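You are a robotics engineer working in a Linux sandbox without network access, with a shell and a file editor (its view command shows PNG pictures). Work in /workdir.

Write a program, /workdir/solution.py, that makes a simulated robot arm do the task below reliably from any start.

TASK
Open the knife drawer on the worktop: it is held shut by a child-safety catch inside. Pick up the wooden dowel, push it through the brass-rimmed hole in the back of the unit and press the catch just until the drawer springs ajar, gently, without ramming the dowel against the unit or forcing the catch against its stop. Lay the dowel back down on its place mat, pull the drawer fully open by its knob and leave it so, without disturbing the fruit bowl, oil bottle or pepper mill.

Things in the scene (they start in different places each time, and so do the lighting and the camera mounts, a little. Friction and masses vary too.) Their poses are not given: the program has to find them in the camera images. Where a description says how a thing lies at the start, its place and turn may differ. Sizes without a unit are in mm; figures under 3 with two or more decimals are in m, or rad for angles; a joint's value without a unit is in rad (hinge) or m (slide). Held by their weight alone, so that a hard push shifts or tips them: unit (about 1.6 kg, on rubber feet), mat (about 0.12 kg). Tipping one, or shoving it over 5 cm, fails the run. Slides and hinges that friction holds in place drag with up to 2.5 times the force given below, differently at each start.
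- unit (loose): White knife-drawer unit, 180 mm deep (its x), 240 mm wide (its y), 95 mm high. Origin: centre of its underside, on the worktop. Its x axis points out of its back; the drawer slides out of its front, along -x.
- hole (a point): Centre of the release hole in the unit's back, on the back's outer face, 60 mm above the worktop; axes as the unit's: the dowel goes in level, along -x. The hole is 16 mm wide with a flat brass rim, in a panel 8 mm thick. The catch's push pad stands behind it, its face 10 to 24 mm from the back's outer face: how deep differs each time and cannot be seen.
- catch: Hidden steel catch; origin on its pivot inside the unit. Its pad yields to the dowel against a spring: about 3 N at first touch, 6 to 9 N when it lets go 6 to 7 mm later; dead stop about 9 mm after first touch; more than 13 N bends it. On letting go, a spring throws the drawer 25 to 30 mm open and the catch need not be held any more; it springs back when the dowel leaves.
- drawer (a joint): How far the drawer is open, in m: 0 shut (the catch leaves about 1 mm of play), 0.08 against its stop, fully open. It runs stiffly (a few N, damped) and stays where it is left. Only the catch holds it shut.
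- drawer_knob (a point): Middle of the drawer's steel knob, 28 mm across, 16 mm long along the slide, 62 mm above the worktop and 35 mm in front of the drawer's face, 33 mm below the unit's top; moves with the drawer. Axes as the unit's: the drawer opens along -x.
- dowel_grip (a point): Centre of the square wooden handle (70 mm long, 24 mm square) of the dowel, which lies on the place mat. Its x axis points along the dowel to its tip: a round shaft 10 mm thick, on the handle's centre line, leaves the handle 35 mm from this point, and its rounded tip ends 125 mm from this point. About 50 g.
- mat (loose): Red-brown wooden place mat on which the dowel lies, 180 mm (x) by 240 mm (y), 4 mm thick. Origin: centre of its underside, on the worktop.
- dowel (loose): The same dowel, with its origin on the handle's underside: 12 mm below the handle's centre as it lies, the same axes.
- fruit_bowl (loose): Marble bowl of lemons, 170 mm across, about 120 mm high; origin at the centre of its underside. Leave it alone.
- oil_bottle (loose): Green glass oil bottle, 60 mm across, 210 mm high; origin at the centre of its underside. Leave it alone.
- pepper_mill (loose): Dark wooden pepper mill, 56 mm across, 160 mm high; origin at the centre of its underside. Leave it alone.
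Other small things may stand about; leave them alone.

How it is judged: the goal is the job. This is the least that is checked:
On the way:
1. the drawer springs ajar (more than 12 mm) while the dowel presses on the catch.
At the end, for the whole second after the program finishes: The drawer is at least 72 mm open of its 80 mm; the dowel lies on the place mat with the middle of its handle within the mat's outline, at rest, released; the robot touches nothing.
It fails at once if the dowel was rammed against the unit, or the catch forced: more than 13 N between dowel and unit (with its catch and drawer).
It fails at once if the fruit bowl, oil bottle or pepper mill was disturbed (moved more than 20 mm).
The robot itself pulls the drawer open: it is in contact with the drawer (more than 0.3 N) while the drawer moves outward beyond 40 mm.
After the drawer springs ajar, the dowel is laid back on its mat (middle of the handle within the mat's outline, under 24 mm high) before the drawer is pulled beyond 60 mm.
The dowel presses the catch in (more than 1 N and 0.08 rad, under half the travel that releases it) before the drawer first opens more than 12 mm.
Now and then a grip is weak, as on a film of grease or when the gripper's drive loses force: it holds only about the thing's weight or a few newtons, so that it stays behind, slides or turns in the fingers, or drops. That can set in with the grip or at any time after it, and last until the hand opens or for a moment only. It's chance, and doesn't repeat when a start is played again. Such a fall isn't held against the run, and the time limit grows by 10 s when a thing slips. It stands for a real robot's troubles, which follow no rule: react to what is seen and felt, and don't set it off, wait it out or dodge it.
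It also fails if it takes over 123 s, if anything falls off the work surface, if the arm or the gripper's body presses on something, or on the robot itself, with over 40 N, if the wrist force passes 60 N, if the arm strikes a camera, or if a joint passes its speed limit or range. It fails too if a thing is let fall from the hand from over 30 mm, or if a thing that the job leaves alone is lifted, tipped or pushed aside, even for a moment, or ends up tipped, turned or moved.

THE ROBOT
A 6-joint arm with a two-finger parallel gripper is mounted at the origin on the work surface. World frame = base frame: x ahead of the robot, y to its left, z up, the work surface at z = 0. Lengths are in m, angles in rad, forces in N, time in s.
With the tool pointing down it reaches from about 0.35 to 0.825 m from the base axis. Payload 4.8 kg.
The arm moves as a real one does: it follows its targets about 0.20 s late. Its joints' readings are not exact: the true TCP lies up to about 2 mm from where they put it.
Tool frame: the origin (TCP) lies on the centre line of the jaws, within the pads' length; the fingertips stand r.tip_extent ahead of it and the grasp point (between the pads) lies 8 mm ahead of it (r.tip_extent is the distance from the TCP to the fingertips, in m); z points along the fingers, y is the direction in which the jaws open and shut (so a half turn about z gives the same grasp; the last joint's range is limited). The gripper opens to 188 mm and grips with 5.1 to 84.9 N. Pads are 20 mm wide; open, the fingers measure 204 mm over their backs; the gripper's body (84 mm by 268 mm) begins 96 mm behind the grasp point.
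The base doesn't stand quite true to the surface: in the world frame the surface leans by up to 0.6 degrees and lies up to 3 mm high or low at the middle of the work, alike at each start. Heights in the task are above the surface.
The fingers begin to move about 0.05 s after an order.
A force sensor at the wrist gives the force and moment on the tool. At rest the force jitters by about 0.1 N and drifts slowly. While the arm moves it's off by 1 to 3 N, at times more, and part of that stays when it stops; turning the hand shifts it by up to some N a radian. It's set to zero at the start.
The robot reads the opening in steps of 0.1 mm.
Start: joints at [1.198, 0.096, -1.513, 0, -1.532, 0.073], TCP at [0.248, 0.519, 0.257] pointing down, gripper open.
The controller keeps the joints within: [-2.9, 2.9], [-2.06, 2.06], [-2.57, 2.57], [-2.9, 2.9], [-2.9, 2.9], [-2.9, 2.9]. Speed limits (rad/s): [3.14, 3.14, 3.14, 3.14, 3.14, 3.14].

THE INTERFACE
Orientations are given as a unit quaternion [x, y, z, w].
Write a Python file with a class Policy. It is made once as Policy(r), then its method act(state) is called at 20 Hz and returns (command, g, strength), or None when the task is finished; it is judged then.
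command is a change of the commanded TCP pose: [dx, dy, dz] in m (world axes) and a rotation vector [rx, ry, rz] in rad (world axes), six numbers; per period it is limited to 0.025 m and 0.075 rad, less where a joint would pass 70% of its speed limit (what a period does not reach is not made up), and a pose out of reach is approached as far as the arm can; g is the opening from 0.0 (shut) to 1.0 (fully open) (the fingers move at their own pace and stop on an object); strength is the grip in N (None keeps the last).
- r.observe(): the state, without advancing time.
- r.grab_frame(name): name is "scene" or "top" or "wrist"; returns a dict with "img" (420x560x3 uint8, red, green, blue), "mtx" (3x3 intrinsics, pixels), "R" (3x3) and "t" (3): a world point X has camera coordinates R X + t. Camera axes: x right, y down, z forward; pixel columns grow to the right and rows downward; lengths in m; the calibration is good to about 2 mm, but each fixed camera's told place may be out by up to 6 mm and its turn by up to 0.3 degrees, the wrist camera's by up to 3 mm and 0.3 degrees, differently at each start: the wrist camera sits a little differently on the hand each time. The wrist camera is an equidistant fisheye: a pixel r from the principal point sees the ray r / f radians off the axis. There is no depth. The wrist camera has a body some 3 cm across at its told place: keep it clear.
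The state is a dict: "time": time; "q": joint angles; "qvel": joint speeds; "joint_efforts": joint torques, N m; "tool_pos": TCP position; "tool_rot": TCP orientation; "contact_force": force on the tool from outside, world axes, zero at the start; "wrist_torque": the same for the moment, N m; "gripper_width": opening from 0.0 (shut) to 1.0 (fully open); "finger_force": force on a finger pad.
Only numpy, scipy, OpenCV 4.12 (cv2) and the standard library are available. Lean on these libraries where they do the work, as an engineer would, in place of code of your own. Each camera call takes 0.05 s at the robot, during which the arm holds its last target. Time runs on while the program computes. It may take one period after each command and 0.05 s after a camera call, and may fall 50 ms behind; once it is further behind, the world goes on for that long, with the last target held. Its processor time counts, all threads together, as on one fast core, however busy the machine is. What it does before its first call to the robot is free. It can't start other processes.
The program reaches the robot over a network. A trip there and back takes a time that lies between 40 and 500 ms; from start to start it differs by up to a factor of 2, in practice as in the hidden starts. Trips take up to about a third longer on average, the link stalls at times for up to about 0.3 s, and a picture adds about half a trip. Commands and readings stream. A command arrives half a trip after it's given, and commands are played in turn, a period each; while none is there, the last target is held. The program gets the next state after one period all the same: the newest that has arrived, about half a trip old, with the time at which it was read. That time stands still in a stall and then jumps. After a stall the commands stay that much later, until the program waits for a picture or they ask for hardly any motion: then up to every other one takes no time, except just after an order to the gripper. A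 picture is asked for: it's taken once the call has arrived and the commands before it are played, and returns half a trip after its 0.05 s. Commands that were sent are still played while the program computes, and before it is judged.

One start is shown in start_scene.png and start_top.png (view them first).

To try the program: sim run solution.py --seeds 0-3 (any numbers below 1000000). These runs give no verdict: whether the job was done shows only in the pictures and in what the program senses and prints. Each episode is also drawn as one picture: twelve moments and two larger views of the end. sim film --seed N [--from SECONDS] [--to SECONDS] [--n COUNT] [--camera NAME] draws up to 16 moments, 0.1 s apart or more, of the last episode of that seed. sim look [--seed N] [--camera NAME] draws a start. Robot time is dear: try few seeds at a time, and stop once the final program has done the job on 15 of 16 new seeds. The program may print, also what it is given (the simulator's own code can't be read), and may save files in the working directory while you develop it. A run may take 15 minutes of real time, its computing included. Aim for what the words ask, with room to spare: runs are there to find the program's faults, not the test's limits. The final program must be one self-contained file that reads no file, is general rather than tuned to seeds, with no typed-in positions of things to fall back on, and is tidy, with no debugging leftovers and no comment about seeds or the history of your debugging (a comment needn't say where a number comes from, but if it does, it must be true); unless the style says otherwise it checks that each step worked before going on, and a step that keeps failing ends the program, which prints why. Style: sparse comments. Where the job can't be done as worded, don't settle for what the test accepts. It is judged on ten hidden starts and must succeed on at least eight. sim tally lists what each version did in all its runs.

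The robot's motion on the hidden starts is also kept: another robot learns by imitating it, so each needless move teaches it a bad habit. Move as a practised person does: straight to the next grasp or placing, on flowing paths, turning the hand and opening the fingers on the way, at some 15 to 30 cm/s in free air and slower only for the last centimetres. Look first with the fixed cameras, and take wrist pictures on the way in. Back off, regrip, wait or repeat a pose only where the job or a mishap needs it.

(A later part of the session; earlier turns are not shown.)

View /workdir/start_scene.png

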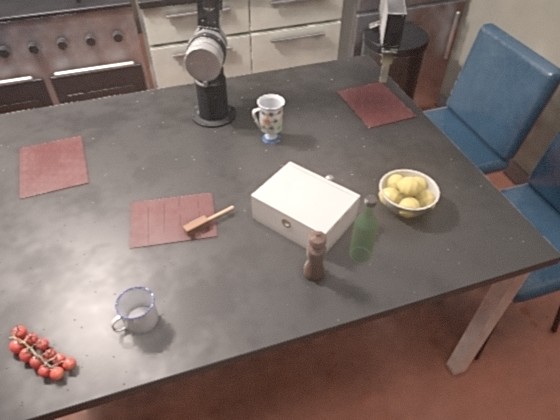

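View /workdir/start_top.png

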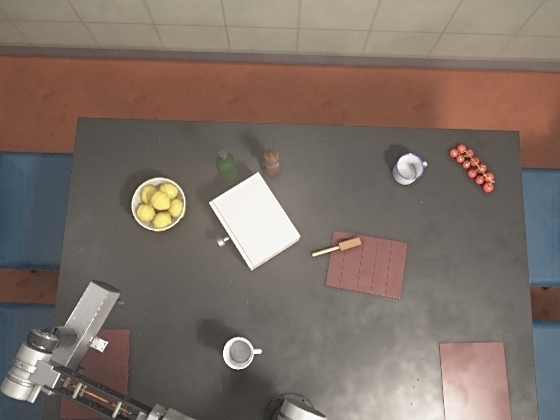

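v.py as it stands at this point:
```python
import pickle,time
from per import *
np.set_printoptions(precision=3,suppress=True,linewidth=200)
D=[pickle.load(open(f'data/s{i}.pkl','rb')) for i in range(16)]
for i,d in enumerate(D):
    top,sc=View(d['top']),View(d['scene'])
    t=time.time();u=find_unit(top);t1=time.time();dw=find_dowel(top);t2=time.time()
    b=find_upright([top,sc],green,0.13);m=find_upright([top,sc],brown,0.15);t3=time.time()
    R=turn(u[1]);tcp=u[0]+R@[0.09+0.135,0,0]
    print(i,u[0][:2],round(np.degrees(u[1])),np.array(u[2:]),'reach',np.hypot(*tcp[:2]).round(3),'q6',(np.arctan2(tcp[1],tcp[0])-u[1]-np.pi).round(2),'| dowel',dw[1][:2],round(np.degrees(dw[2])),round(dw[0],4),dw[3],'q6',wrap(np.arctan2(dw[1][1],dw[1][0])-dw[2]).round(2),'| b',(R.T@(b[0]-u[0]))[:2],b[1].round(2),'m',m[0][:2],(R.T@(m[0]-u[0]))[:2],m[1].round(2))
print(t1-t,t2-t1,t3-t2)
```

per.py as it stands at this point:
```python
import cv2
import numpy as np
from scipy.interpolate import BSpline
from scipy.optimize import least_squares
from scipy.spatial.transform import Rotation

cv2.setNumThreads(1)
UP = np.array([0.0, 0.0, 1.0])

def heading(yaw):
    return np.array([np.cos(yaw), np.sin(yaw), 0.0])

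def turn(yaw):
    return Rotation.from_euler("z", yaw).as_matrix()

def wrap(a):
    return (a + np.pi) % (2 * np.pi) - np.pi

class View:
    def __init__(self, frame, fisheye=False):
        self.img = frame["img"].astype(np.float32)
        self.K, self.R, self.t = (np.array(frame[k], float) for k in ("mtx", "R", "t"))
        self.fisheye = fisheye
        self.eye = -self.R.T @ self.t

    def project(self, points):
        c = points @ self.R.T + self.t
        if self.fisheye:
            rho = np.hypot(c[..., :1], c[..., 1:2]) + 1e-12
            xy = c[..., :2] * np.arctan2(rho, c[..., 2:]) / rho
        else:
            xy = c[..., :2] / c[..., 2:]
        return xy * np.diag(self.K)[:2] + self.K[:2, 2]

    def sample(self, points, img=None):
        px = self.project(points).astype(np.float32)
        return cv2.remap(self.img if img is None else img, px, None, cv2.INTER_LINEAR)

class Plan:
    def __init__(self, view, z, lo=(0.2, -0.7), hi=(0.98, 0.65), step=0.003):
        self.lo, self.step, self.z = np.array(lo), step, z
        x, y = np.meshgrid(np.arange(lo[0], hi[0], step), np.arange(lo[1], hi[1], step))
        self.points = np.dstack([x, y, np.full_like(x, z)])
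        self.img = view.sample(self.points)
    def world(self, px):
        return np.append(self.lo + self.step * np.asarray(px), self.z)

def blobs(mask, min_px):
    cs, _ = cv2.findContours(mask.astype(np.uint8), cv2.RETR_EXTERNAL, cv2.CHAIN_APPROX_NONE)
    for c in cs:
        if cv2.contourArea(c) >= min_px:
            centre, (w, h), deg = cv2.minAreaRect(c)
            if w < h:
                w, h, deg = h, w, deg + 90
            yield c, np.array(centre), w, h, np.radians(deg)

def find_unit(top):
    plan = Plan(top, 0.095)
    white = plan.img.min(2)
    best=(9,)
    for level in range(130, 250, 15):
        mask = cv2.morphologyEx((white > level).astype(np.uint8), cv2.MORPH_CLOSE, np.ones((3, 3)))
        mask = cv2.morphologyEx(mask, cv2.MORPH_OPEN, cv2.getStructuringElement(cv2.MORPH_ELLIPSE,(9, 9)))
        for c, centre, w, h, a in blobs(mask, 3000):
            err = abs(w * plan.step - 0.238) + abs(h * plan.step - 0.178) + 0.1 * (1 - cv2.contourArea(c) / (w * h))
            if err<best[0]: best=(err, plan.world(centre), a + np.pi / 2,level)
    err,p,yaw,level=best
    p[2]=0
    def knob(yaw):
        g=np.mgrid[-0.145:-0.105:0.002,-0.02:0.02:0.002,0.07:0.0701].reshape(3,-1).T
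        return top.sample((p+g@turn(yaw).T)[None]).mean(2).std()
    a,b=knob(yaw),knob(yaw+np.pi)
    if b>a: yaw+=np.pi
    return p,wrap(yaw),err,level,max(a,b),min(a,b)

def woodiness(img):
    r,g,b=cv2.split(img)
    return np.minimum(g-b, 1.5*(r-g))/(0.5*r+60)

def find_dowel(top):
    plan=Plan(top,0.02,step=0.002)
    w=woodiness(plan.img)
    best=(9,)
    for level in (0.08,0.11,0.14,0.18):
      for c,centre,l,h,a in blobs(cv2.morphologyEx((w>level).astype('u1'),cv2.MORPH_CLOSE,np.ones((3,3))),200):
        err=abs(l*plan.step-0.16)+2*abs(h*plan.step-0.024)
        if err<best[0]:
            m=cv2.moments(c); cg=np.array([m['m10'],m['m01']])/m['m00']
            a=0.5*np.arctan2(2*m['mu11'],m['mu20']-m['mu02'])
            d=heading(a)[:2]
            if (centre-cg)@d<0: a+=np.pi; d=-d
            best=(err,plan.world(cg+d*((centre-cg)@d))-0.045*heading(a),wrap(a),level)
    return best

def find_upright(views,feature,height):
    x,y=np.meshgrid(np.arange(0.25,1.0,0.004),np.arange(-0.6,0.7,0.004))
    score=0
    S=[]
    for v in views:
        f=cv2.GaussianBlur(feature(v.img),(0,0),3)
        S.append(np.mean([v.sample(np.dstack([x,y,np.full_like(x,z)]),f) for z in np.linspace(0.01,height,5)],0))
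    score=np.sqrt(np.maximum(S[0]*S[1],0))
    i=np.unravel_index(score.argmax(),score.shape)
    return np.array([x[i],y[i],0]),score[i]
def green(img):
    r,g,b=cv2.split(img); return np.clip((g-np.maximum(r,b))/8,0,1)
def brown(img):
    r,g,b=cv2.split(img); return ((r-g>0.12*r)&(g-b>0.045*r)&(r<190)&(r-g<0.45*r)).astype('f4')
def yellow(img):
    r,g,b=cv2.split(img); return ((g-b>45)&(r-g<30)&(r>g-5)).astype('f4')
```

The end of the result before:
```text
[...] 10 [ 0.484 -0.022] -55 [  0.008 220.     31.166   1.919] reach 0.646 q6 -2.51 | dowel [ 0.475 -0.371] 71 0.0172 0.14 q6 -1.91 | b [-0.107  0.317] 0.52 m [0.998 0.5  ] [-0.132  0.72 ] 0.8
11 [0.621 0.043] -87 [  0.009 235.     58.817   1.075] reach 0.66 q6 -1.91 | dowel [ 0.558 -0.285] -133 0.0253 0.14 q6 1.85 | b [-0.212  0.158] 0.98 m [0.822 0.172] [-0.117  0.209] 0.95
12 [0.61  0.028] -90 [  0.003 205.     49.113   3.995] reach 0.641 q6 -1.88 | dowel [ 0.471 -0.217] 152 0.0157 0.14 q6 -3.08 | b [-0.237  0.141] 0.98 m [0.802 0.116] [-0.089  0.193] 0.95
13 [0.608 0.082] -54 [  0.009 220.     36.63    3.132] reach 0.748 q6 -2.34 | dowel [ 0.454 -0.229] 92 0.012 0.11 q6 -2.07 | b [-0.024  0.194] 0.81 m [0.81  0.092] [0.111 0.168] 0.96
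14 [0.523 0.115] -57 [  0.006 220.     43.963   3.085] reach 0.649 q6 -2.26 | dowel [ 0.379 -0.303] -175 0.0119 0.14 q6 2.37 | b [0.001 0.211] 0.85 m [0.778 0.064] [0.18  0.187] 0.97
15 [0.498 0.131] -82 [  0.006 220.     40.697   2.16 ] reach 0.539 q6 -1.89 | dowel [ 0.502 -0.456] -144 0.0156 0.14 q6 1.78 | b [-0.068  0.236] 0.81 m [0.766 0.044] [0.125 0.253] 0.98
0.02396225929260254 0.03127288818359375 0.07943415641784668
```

```bash
cd /workdir; sed -i 's/hi=(0.98, 0.65)/hi=(0.9, 0.65)/' per.py; cat > mot.py <<'E'
DT=0.05
def hand_rot(pose):
    return Rotation.from_euler("ZYX", [pose[3], pose[4], np.pi + pose[5]])

def trajectory(poses, speed=0.28, end_speed=None, slow=0.02):
    poses=np.array(poses,float)
    k=min(3,len(poses)-1)
    knots=np.r_[np.zeros(k),np.linspace(0,1,len(poses)-k+1),np.ones(k)]
    pts=BSpline(knots,poses,k)(np.linspace(0,1,400))
    d=np.diff(pts,axis=0)
    ds=np.maximum(np.linalg.norm(d[:,:3],axis=1),np.linalg.norm(d[:,3:],axis=1)*0.28/1.3)+1e-9
    s=np.r_[0,np.cumsum(ds)]
    acc=0.6
    v=np.minimum(speed,np.sqrt(2*acc*np.minimum(s,s[-1]-s))+1e-3)
    if end_speed: v=np.minimum(v,np.sqrt(end_speed**2+2*acc*np.maximum(s[-1]-s-slow,0)))
    t=np.r_[0,np.cumsum(2*ds/(v[1:]+v[:-1]))]
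    n=max(1,int(np.ceil(t[-1]/DT)))
    tt=np.linspace(0,t[-1],n+1)[1:]
    return np.column_stack([np.interp(tt,t,c) for c in pts.T])

import pickle
class Base:
    def __init__(s,r):
        s.r=r; s.g=1.0; s.strength=30; s.gen=None; s.log=[]; s.frames=[]; s.tag=''
    def act(s,st):
        s.st=st
        if s.gen is None:
            R=Rotation.from_quat(st['tool_rot']).as_matrix()
            s.pose=np.r_[st['tool_pos'],np.arctan2(R[1,0],R[0,0]),0,0]
            s.gen=s.run()
        try: p=next(s.gen)
        except StopIteration:
            pickle.dump((s.log,s.frames),open(s.name,'wb')); return None
        c=np.r_[p[:3]-s.pose[:3],(hand_rot(p)*hand_rot(s.pose).inv()).as_rotvec()]
        s.pose=np.array(p); s.log.append((s.tag,s.pose,s.g,st))
        return c,s.g,s.strength
    def move(s,*poses,**k):
        yield from trajectory([s.pose,*poses],**k)
    def wait(s,t):
        for _ in range(round(t/DT)): yield s.pose
    def look(s,n):
        f=s.r.grab_frame(n); s.frames.append((s.tag,n,f,s.r.observe(),s.pose.copy())); return View(f,n=='wrist')
E
cat > ex1_body.py <<'E'
class Policy(Base):
    def run(s):
        top=s.look('top'); sc=s.look('scene')
        u,uy=find_unit(top)[:2]; _,d,dy,_=find_dowel(top)
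        s.name='/workdir/data/ex1_%d.pkl'%(1000*u[0])
        print(s.name)
        q1=np.arctan2(d[1],d[0]); yaw=q1-np.clip(wrap(q1-dy),-2.86,2.86)
        g=d+0.012*heading(dy)
        P=lambda p,z,y:np.r_[p[:2],z,y,0,0]
        s.g=0.35; s.tag='hover'
        yield from s.move(P([0.5,0.2],0.26,(s.pose[3]+yaw)/2),P(g,0.2,yaw),P(g,0.1,yaw))
        s.look('wrist'); yield from s.wait(0.5); s.look('wrist')
        s.tag='down'
        yield from s.move(P(g,0.03,yaw),end_speed=0.06); yield from s.wait(1); s.look('wrist')
        z=0.03
        s.tag='z'
        yield from s.move(P(g,0.03+0.029-s.st['tool_pos'][2],yaw),speed=0.02); yield from s.wait(0.7)
        s.look('wrist')
        s.tag='close'; s.g=0; yield from s.wait(1.5); s.look('wrist')
        s.tag='lift'; yield from s.move(P(g,0.13,yaw)); yield from s.wait(0.5); s.look('wrist')
        ty=uy+np.pi
        for i,(back,z) in enumerate([(0.04,0.14),(0.035,0.10),(0.02,0.073)]):
            s.tag='pre%d'%i
            yield from s.move(P(u+(0.09+0.113+back)*heading(uy),z,ty)); yield from s.wait(0.5); s.look('wrist')
        s.look('scene'); s.look('top')
        s.tag='creep'
        yield from s.move(P(u+(0.09+0.113+0.03)*heading(uy),z,ty),speed=0.004); yield from s.wait(1)
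        yield from s.move(P(u+(0.09+0.113+0.02)*heading(uy),z,ty),speed=0.004); yield from s.wait(1)
        s.tag='knob'
        yield from s.move(P(u+(0.09+0.113+0.02)*heading(uy),0.26,ty))
        yield from s.move(P(u-0.125*heading(uy),0.26,ty));yield from s.move(P(u-0.125*heading(uy),0.18,ty)); yield from s.wait(0.5); s.look('wrist')
E
cat per.py mot.py ex1_body.py > ex1.py; sim run ex1.py --seeds 12-13
```

```text
seed 12: ran (31.67 s)
  peaks (forces smoothed over 0.04 s; joint_speed as a share of its limit): {'wrist_N': 4.99, 'joint_speed': 0.43}
  printed:
    /workdir/data/ex1_609.pkl
seed 13: ran (34.96 s)
  peaks (forces smoothed over 0.04 s; joint_speed as a share of its limit): {'wrist_N': 3.02, 'joint_speed': 0.26}
  printed:
    /workdir/data/ex1_608.pkl
seed 12 drawn, picture: /workdir/pics/film_18_12.png
seed 13 drawn, picture: /workdir/pics/film_18_13.png
2 run
```

```bash
cd /workdir; cat > v.py <<'E'
import pickle,sys
from per import *
np.set_printoptions(precision=4,suppress=True,linewidth=200)
ims=[]
for n in ('609','608'):
    log,fr=pickle.load(open(f'data/ex1_{n}.pkl','rb'))
    for tag,c,f,st,pose in fr:
        R=Rotation.from_quat(st['tool_rot']).as_matrix()
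        print(tag,c,round(st['time'],2),(st['tool_pos']-pose[:3])*1000,Rotation.from_matrix(R@Rotation.from_euler('ZYX',[pose[3],0,np.pi]).as_matrix().T).as_rotvec(),st['contact_force'].round(2),round(st['gripper_width']*188,1),round(st['finger_force'],1),st['q'][5].round(3))
    ims+=[f['img'][:,:,::-1] for t,c,f,_,_ in fr if c=='wrist'][1:]
    ims+=[fr[-3][2]['img'][:,:,::-1],fr[-2][2]['img'][:,:,::-1],fr[2][2]['img'][:,:,::-1]]
cv2.imwrite('pics/a.png',np.vstack([np.hstack(ims[i:i+4]) for i in (0,4,8)]))
cv2.imwrite('pics/b.png',np.vstack([np.hstack(ims[i:i+4]) for i in (12,16,20)]))
E
python3 v.py; python3 -c "import matplotlib"
```

View /workdir/pics/a.png

View /workdir/pics/film_18_13.png

```text
 top 0.24 [0.0365 0.0312 0.0699] [ 0.0008  0.0047 -0.    ] [-0.02  0.01  0.01] 187.9 0.0 0.073
 scene 0.69 [0.0353 0.0439 0.0946] [ 0.0009  0.0047 -0.    ] [-0.07 -0.14 -0.16] 187.9 0.0 0.073
hover wrist 4.6 [ 0.8189 -2.2838  7.9938] [-0.0016 -0.0022 -0.0008] [-0.64 -0.19 -0.45] 65.7 0.0 -2.778
hover wrist 5.51 [ 0.5564 -1.9515  3.1624] [-0.0001 -0.0001  0.0013] [-0.3   0.12  0.21] 65.7 0.0 -2.78
down wrist 7.83 [ 0.7167 -1.5805  3.1482] [-0.0001 -0.0001  0.0018] [ 0.14 -0.01  0.38] 65.7 0.0 -2.78
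z wrist 9.18 [ 0.7774 -1.3996  3.1356] [ 0.0004 -0.0003  0.0015] [0.07 0.15 0.26] 65.7 0.0 -2.78
close wrist 11.08 [ 0.7715 -1.3193  3.1179] [ 0.0004 -0.0002 -0.0007] [-0.4  -0.12  0.2 ] 26.0 26.9 -2.778
lift wrist 12.88 [ 0.7388 -1.3088  2.9459] [ 0.0006 -0.0001  0.0015] [-0.35  0.56 -0.51] 26.0 26.9 -2.78
pre0 wrist 14.93 [ 0.6209 -1.7935  3.2986] [-0.0002 -0.0003  0.0007] [-0.38  0.05 -0.52] 26.0 26.9 -1.849
pre1 wrist 16.43 [ 0.6791 -1.7717  3.2337] [-0.0002 -0.0001  0.0013] [-0.6  -0.12 -0.5 ] 26.0 26.9 -1.842
pre2 wrist 17.78 [ 1.1591 -0.2747  3.2161] [-0.0002 -0.0001  0.0038] [-0.48  0.07 -0.32] 26.0 26.9 -1.819
pre2 scene 18.2 [ 0.6683 -1.6735  3.1556] [-0.0001 -0.      0.0015] [-0.5   0.14 -0.46] 26.0 26.9 -1.819
pre2 top 18.62 [ 0.6261 -1.8134  3.1457] [-0.0001 -0.      0.0012] [-0.58  0.07 -0.33] 26.0 26.9 -1.819
knob wrist 30.26 [ 0.6577 -1.6075  3.2596] [-0.0002 -0.0002  0.0016] [-0.28 -0.08 -0.73] 26.0 26.9 -1.263
 top 0.42 [0.0268 0.0467 0.0621] [ 0.0008  0.0047 -0.    ] [0.06 0.12 0.15] 187.9 0.0 0.073
 scene 1.06 [0.0287 0.0507 0.0942] [ 0.0009  0.0047 -0.    ] [0.02 0.09 0.12] 187.9 0.0 0.073
hover wrist 5.14 [ 0.6233 -2.2338  5.0404] [-0.0013 -0.0008  0.0012] [ 0.61 -0.06  0.  ] 65.7 0.0 -1.967
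hover wrist 6.28 [ 0.5611 -1.9431  3.1582] [-0.0002  0.      0.0013] [0.16 0.26 0.45] 65.7 0.0 -1.967
down wrist 8.81 [ 0.6114 -1.7205  3.0938] [ 0.0004 -0.0002  0.0006] [0.21 0.06 0.09] 65.7 0.0 -1.966
z wrist 10.36 [ 0.7534 -1.5459  3.1502] [-0.0002 -0.      0.0017] [0.59 0.07 0.28] 65.7 0.0 -1.966
close wrist 12.47 [ 0.3765 -1.3942  3.1585] [0.0002 0.0011 0.0015] [0.59 0.06 0.36] 23.9 29.7 -1.966
lift wrist 14.46 [ 0.5442 -1.8266  2.9983] [-0.0001  0.0001  0.0012] [ 0.5  -0.14 -0.67] 23.9 29.7 -1.967
pre0 wrist 17.19 [ 0.8567 -0.756   3.1763] [-0.0001 -0.0004  0.0027] [ 0.59  0.13 -0.67] 23.9 29.7 -2.303
pre1 wrist 18.85 [ 0.7102 -1.7022  3.3412] [-0.0001 -0.0004  0.0014] [ 0.49 -0.16 -0.6 ] 23.9 29.7 -2.298
pre2 wrist 20.41 [ 0.7515 -1.0741  3.1368] [-0.0001 -0.0001  0.0022] [ 0.73 -0.32 -0.39] 23.9 29.7 -2.283
pre2 scene 21.02 [ 0.7306 -1.0695  3.1339] [-0.0001 -0.0001  0.0022] [ 0.88 -0.31 -0.36] 23.9 29.7 -2.283
pre2 top 21.51 [ 0.7201 -1.105   3.1352] [-0.     -0.0001  0.0021] [ 0.77 -0.05 -0.57] 23.9 29.7 -2.283
knob wrist 33.47 [ 0.6636 -1.7361  3.2007] [-0.0001 -0.0002  0.0013] [ 0.48 -0.08 -0.38] 23.9 29.7 -1.805
Traceback (most recent call last):
  File "<string>", line 1, in <module>
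    import matplotlib
ModuleNotFoundError: No module named 'matplotlib'
```

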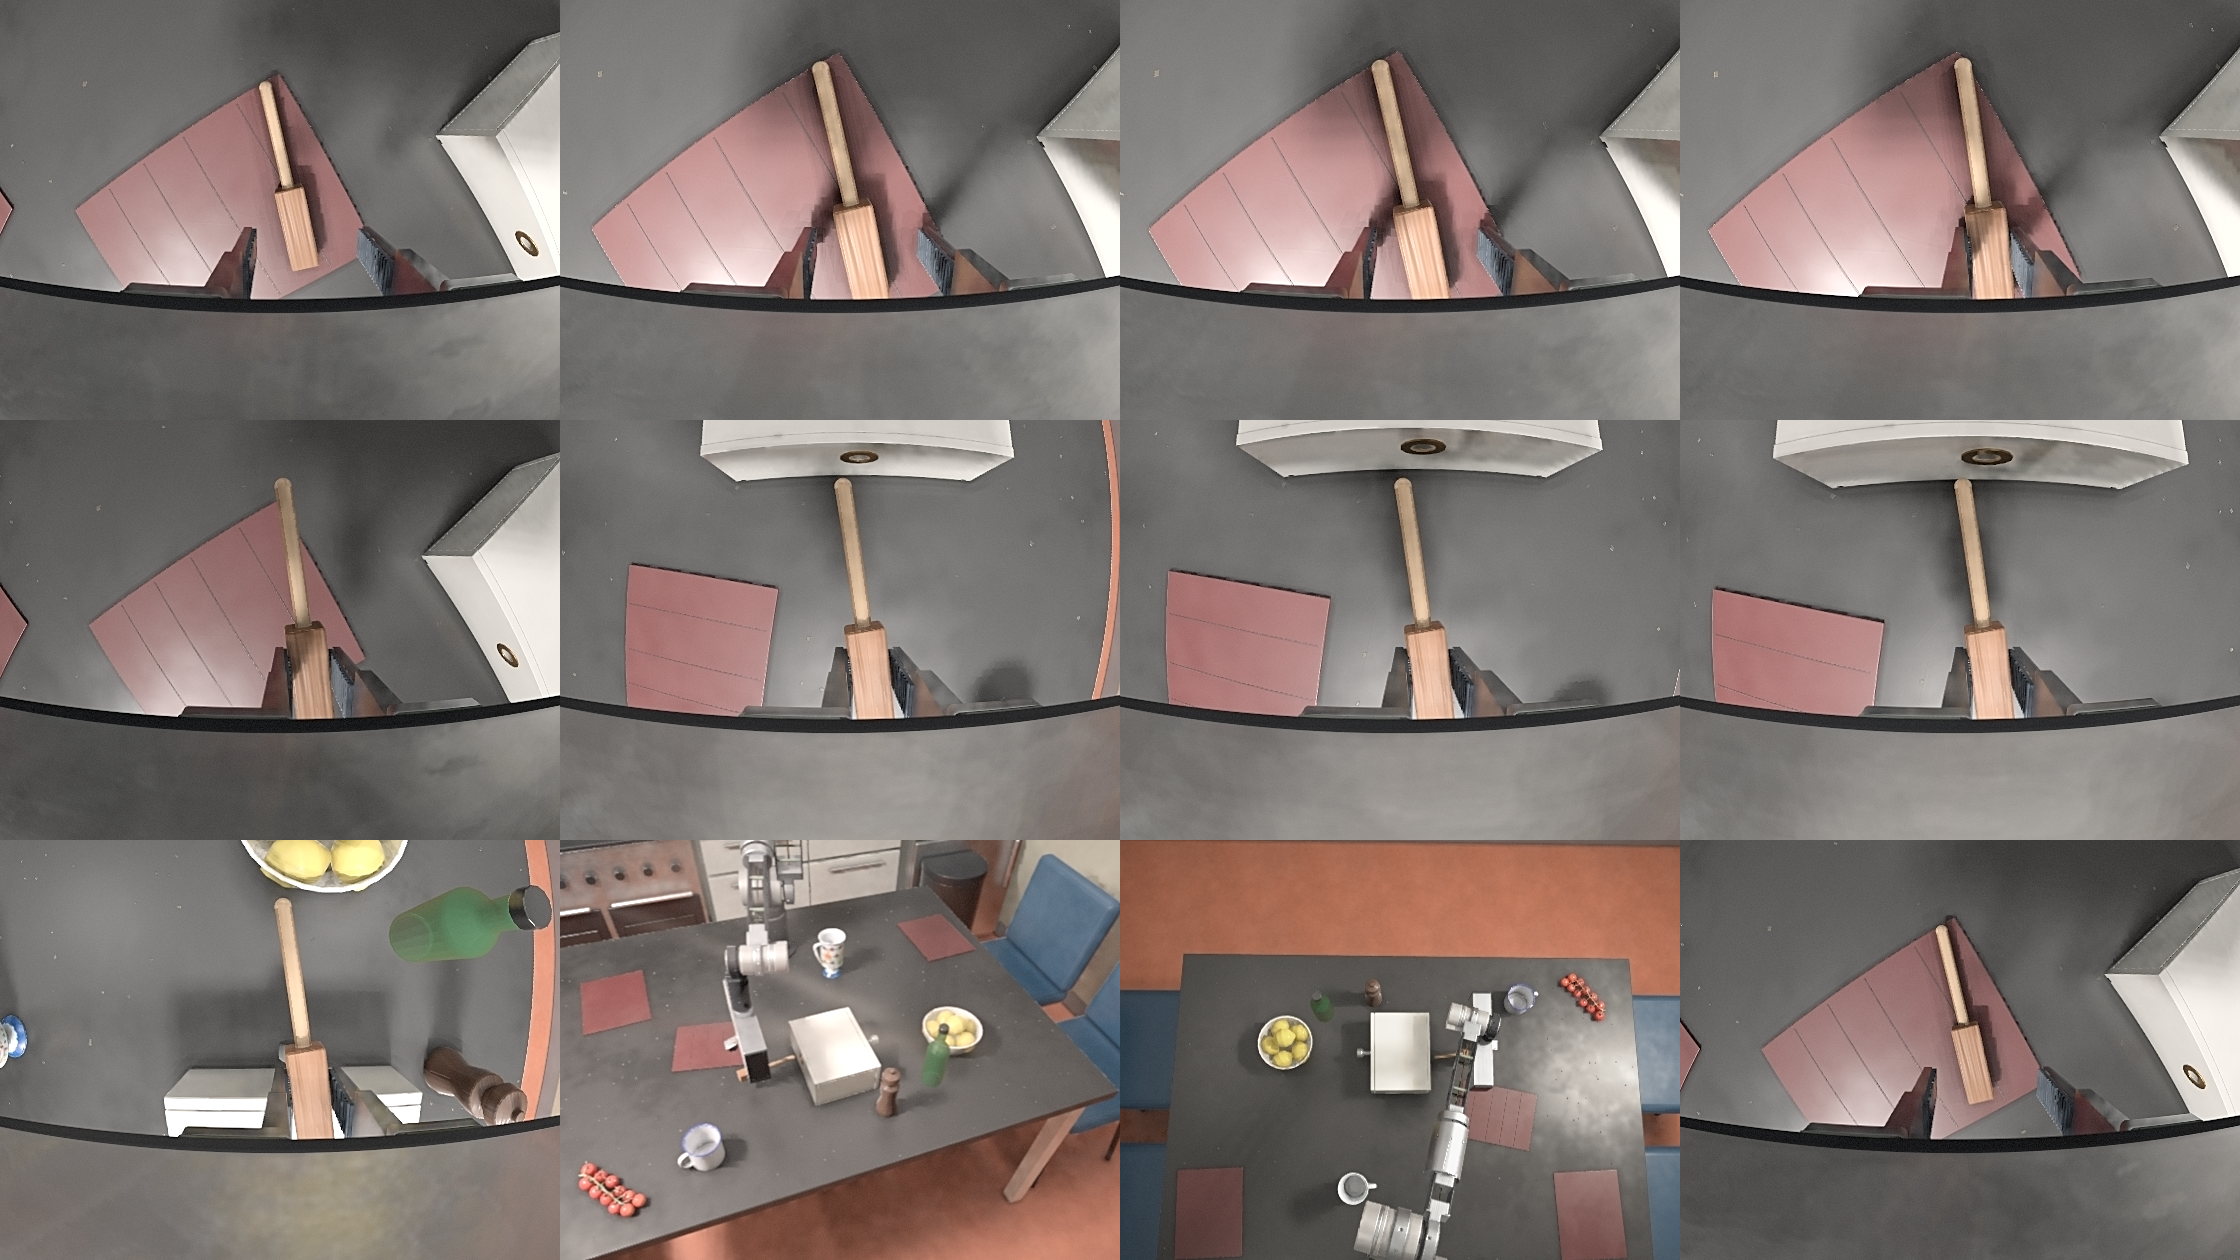

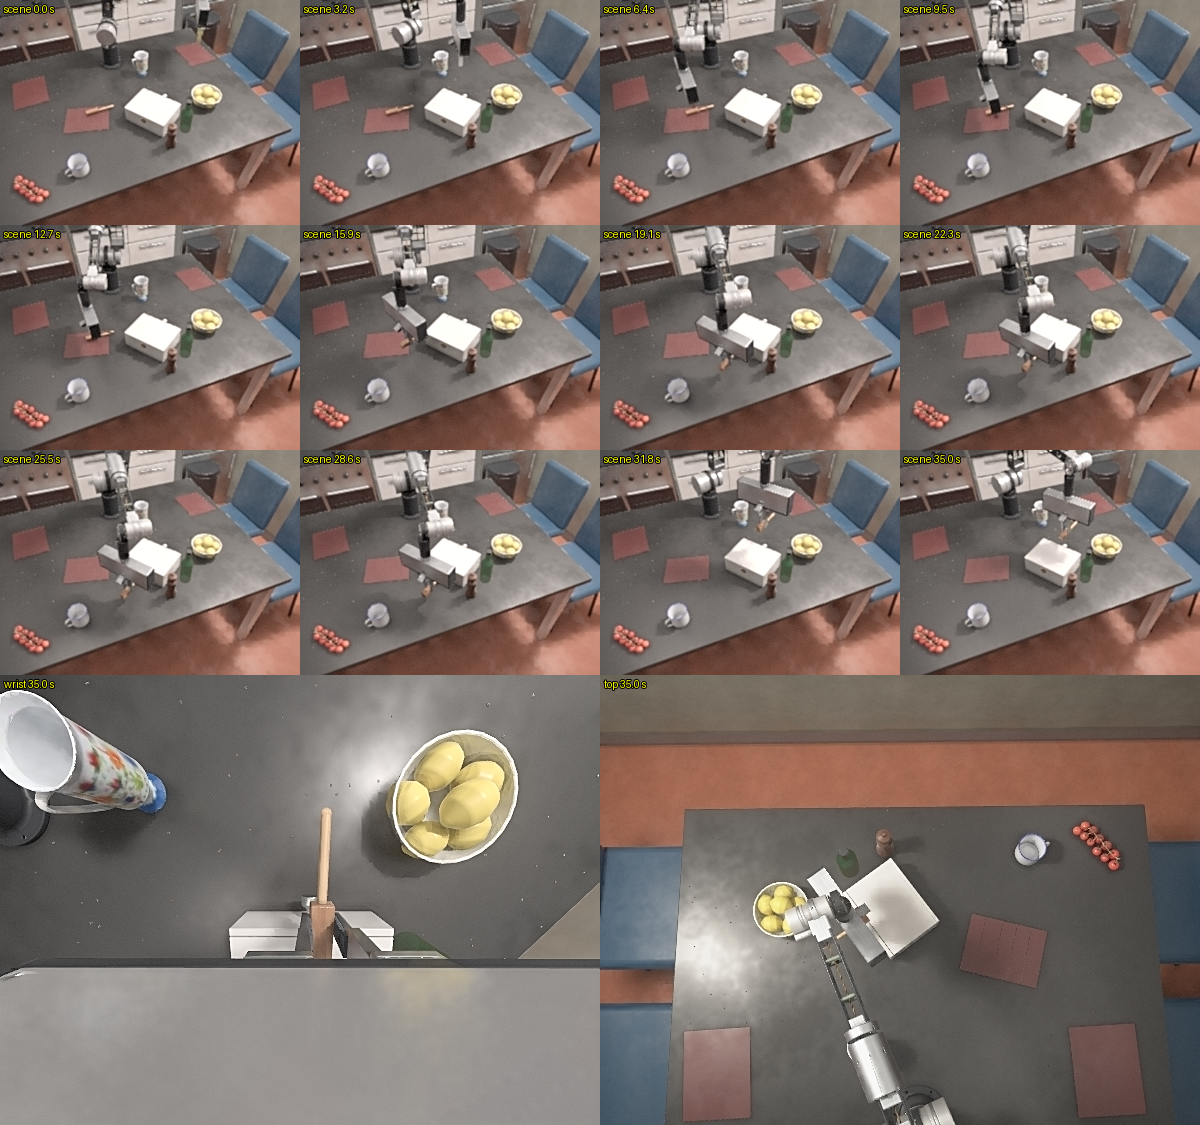

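```bash
cd /workdir; cat > v.py <<'E'
import pickle,sys
from per import *
np.set_printoptions(precision=3,suppress=True,linewidth=200)
ims=[];im2=[];Q=[];P=[]
for n in ('609','608'):
    log,fr=pickle.load(open(f'data/ex1_{n}.pkl','rb'))
    Q+=[l[3]['q'] for l in log];P+=[l[3]['tool_pos'] for l in log]
    w=[f['img'][:,:,::-1] for t,c,f,_,_ in fr if c=='wrist']
    ims+=[cv2.resize(w[k][0:130,60:540],None,fx=4,fy=4,interpolation=cv2.INTER_CUBIC) for k in (7,8)]
    im2+=[cv2.resize(w[k][50:310,220:380],None,fx=3.5,fy=3.5,interpolation=cv2.INTER_CUBIC) for k in (1,8)]
    if n=='608':
      for tag,pose,g,st in [l for l in log if l[0]=='creep'][::4]: print(round(st['time'],2),pose[:3]*1000,st['tool_pos']*1000,st['contact_force'])
      for tag,pose,g,st in [l for l in log if l[0]=='close'][::2]: print(round(st['time'],2),st['gripper_width']*188,st['finger_force'])
Q=np.array(Q);P=np.array(P)
print((np.sin(Q[:,0]-np.arctan2(P[:,1],P[:,0]))*np.hypot(P[:,0],P[:,1]))[::60])
cv2.imwrite('pics/a.png',np.vstack(ims));cv2.imwrite('pics/b.png',np.hstack(im2))
E
python3 v.py
```

View /workdir/pics/a.png

View /workdir/pics/b.png

```text
19.8 [740.472 -97.761  73.   ] [ 741.471 -101.302   77.031] [ 0.314 -0.608 -0.833]
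21.77 [740.938 -98.395  73.   ] [740.993 -99.441  76.15 ] [ 0.5   -0.2   -0.457]
22.02 [741.404 -99.029  73.   ] [740.995 -99.484  76.14 ] [ 0.65  -0.256 -0.497]
22.23 [741.87  -99.663  73.   ] [740.971 -99.647  76.141] [ 0.869 -0.455 -0.53 ]
22.41 [ 742.336 -100.297   73.   ] [ 740.918 -100.02    76.145] [ 0.752 -0.173 -0.336]
22.62 [ 742.802 -100.93    73.   ] [ 740.939 -100.532   76.262] [ 0.159 -0.193 -0.738]
22.82 [ 743.268 -101.564   73.   ] [ 743.114 -101.318   78.242] [ 1.15   0.218 -0.402]
23.02 [ 743.734 -102.198   73.   ] [ 743.015 -101.909   76.815] [ 0.618  0.061 -0.586]
23.07 [ 744.2   -102.832   73.   ] [ 743.081 -102.037   76.651] [ 0.947  0.255 -0.853]
23.4 [ 744.666 -103.466   73.   ] [ 743.753 -103.088   76.153] [ 0.569 -0.018 -0.771]
23.62 [ 745.132 -104.099   73.   ] [ 744.083 -103.538   76.124] [ 0.709 -0.148 -0.563]
23.71 [ 745.598 -104.733   73.   ] [ 744.262 -103.791   76.128] [ 0.639 -0.259 -0.564]
24.02 [ 746.064 -105.367   73.   ] [ 744.954 -104.735   76.124] [ 0.464 -0.317 -0.626]
24.23 [ 746.288 -105.672   73.   ] [ 745.432 -105.404   76.126] [ 0.187 -0.107 -0.999]
24.43 [ 746.288 -105.672   73.   ] [ 745.892 -106.012   76.116] [ 0.274 -0.399 -0.869]
24.59 [ 746.288 -105.672   73.   ] [ 746.274 -106.534   76.126] [ 0.304 -0.189 -0.998]
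24.82 [ 746.288 -105.672   73.   ] [ 746.768 -107.227   76.115] [ 0.216 -0.328 -0.774]
25.02 [ 746.288 -105.672   73.   ] [ 746.891 -107.407   76.115] [ 0.291 -0.018 -0.919]
25.21 [ 746.064 -105.367   73.   ] [ 746.927 -107.408   76.142] [ 0.312 -0.186 -1.009]
25.42 [ 745.598 -104.733   73.   ] [ 746.918 -107.403   76.13 ] [ 0.327 -0.276 -0.877]
25.62 [ 745.132 -104.099   73.   ] [ 746.928 -107.388   76.141] [ 0.375 -0.257 -0.975]
25.82 [ 744.666 -103.466   73.   ] [ 746.916 -107.397   76.126] [ 0.298 -0.162 -1.047]
26.02 [ 744.2   -102.832   73.   ] [ 746.922 -107.4     76.126] [ 0.331 -0.089 -0.857]
26.21 [ 743.734 -102.198   73.   ] [ 746.078 -107.326   75.193] [ 0.3   -0.245 -0.566]
26.41 [ 743.268 -101.564   73.   ] [ 744.646 -107.168   74.372] [ 0.333 -0.075 -0.364]
26.61 [ 742.802 -100.93    73.   ] [ 744.706 -105.479   75.656] [ 0.386 -0.188 -0.557]
26.81 [ 742.336 -100.297   73.   ] [ 744.408 -104.213   76.036] [ 0.249 -0.134 -0.67 ]
26.89 [741.87  -99.663  73.   ] [ 744.248 -103.835   76.094] [ 0.29  -0.06  -0.503]
27.2 [741.404 -99.029  73.   ] [ 743.564 -102.819   76.136] [ 0.468 -0.06  -0.39 ]
27.39 [740.938 -98.395  73.   ] [ 743.29 -102.48   76.13] [ 0.587 -0.165 -0.532]
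27.62 [740.472 -97.761  73.   ] [ 742.838 -101.869   76.136] [ 0.743 -0.084 -0.37 ]
27.8 [740.364 -97.615  73.   ] [ 742.41  -101.297   76.128] [ 0.695 -0.05  -0.22 ]
27.99 [740.364 -97.615  73.   ] [ 741.971 -100.682   76.134] [ 0.588 -0.077 -0.102]
28.22 [740.364 -97.615  73.   ] [741.439 -99.968  76.123] [ 0.515 -0.147 -0.195]
28.42 [740.364 -97.615  73.   ] [741.074 -99.464  76.142] [ 0.498 -0.232 -0.32 ]
28.62 [740.364 -97.615  73.   ] [740.999 -99.382  76.134] [ 0.496 -0.32  -0.318]
9.76 65.74904336734694 0.0
10.47 65.74904336734694 0.0
10.57 65.74904336734694 0.0
10.68 65.74904336734694 0.0
10.76 65.74904336734694 0.0
10.88 54.30977891156463 0.0
10.93 43.40505952380953 0.0
11.07 23.947619047619046 29.661664366722107
11.16 23.947619047619046 29.662205278873444
11.24 23.947619047619046 29.661708176136017
11.34 23.947619047619046 29.661882519721985
11.47 23.947619047619046 29.662217795848846
11.55 23.947619047619046 29.661575853824615
11.66 23.947619047619046 29.66167688369751
11.76 23.947619047619046 29.66143637895584
[0.04  0.042 0.042 0.042 0.042 0.042 0.042 0.042 0.042 0.042 0.042 0.042 0.042 0.042 0.042 0.042 0.042]
```

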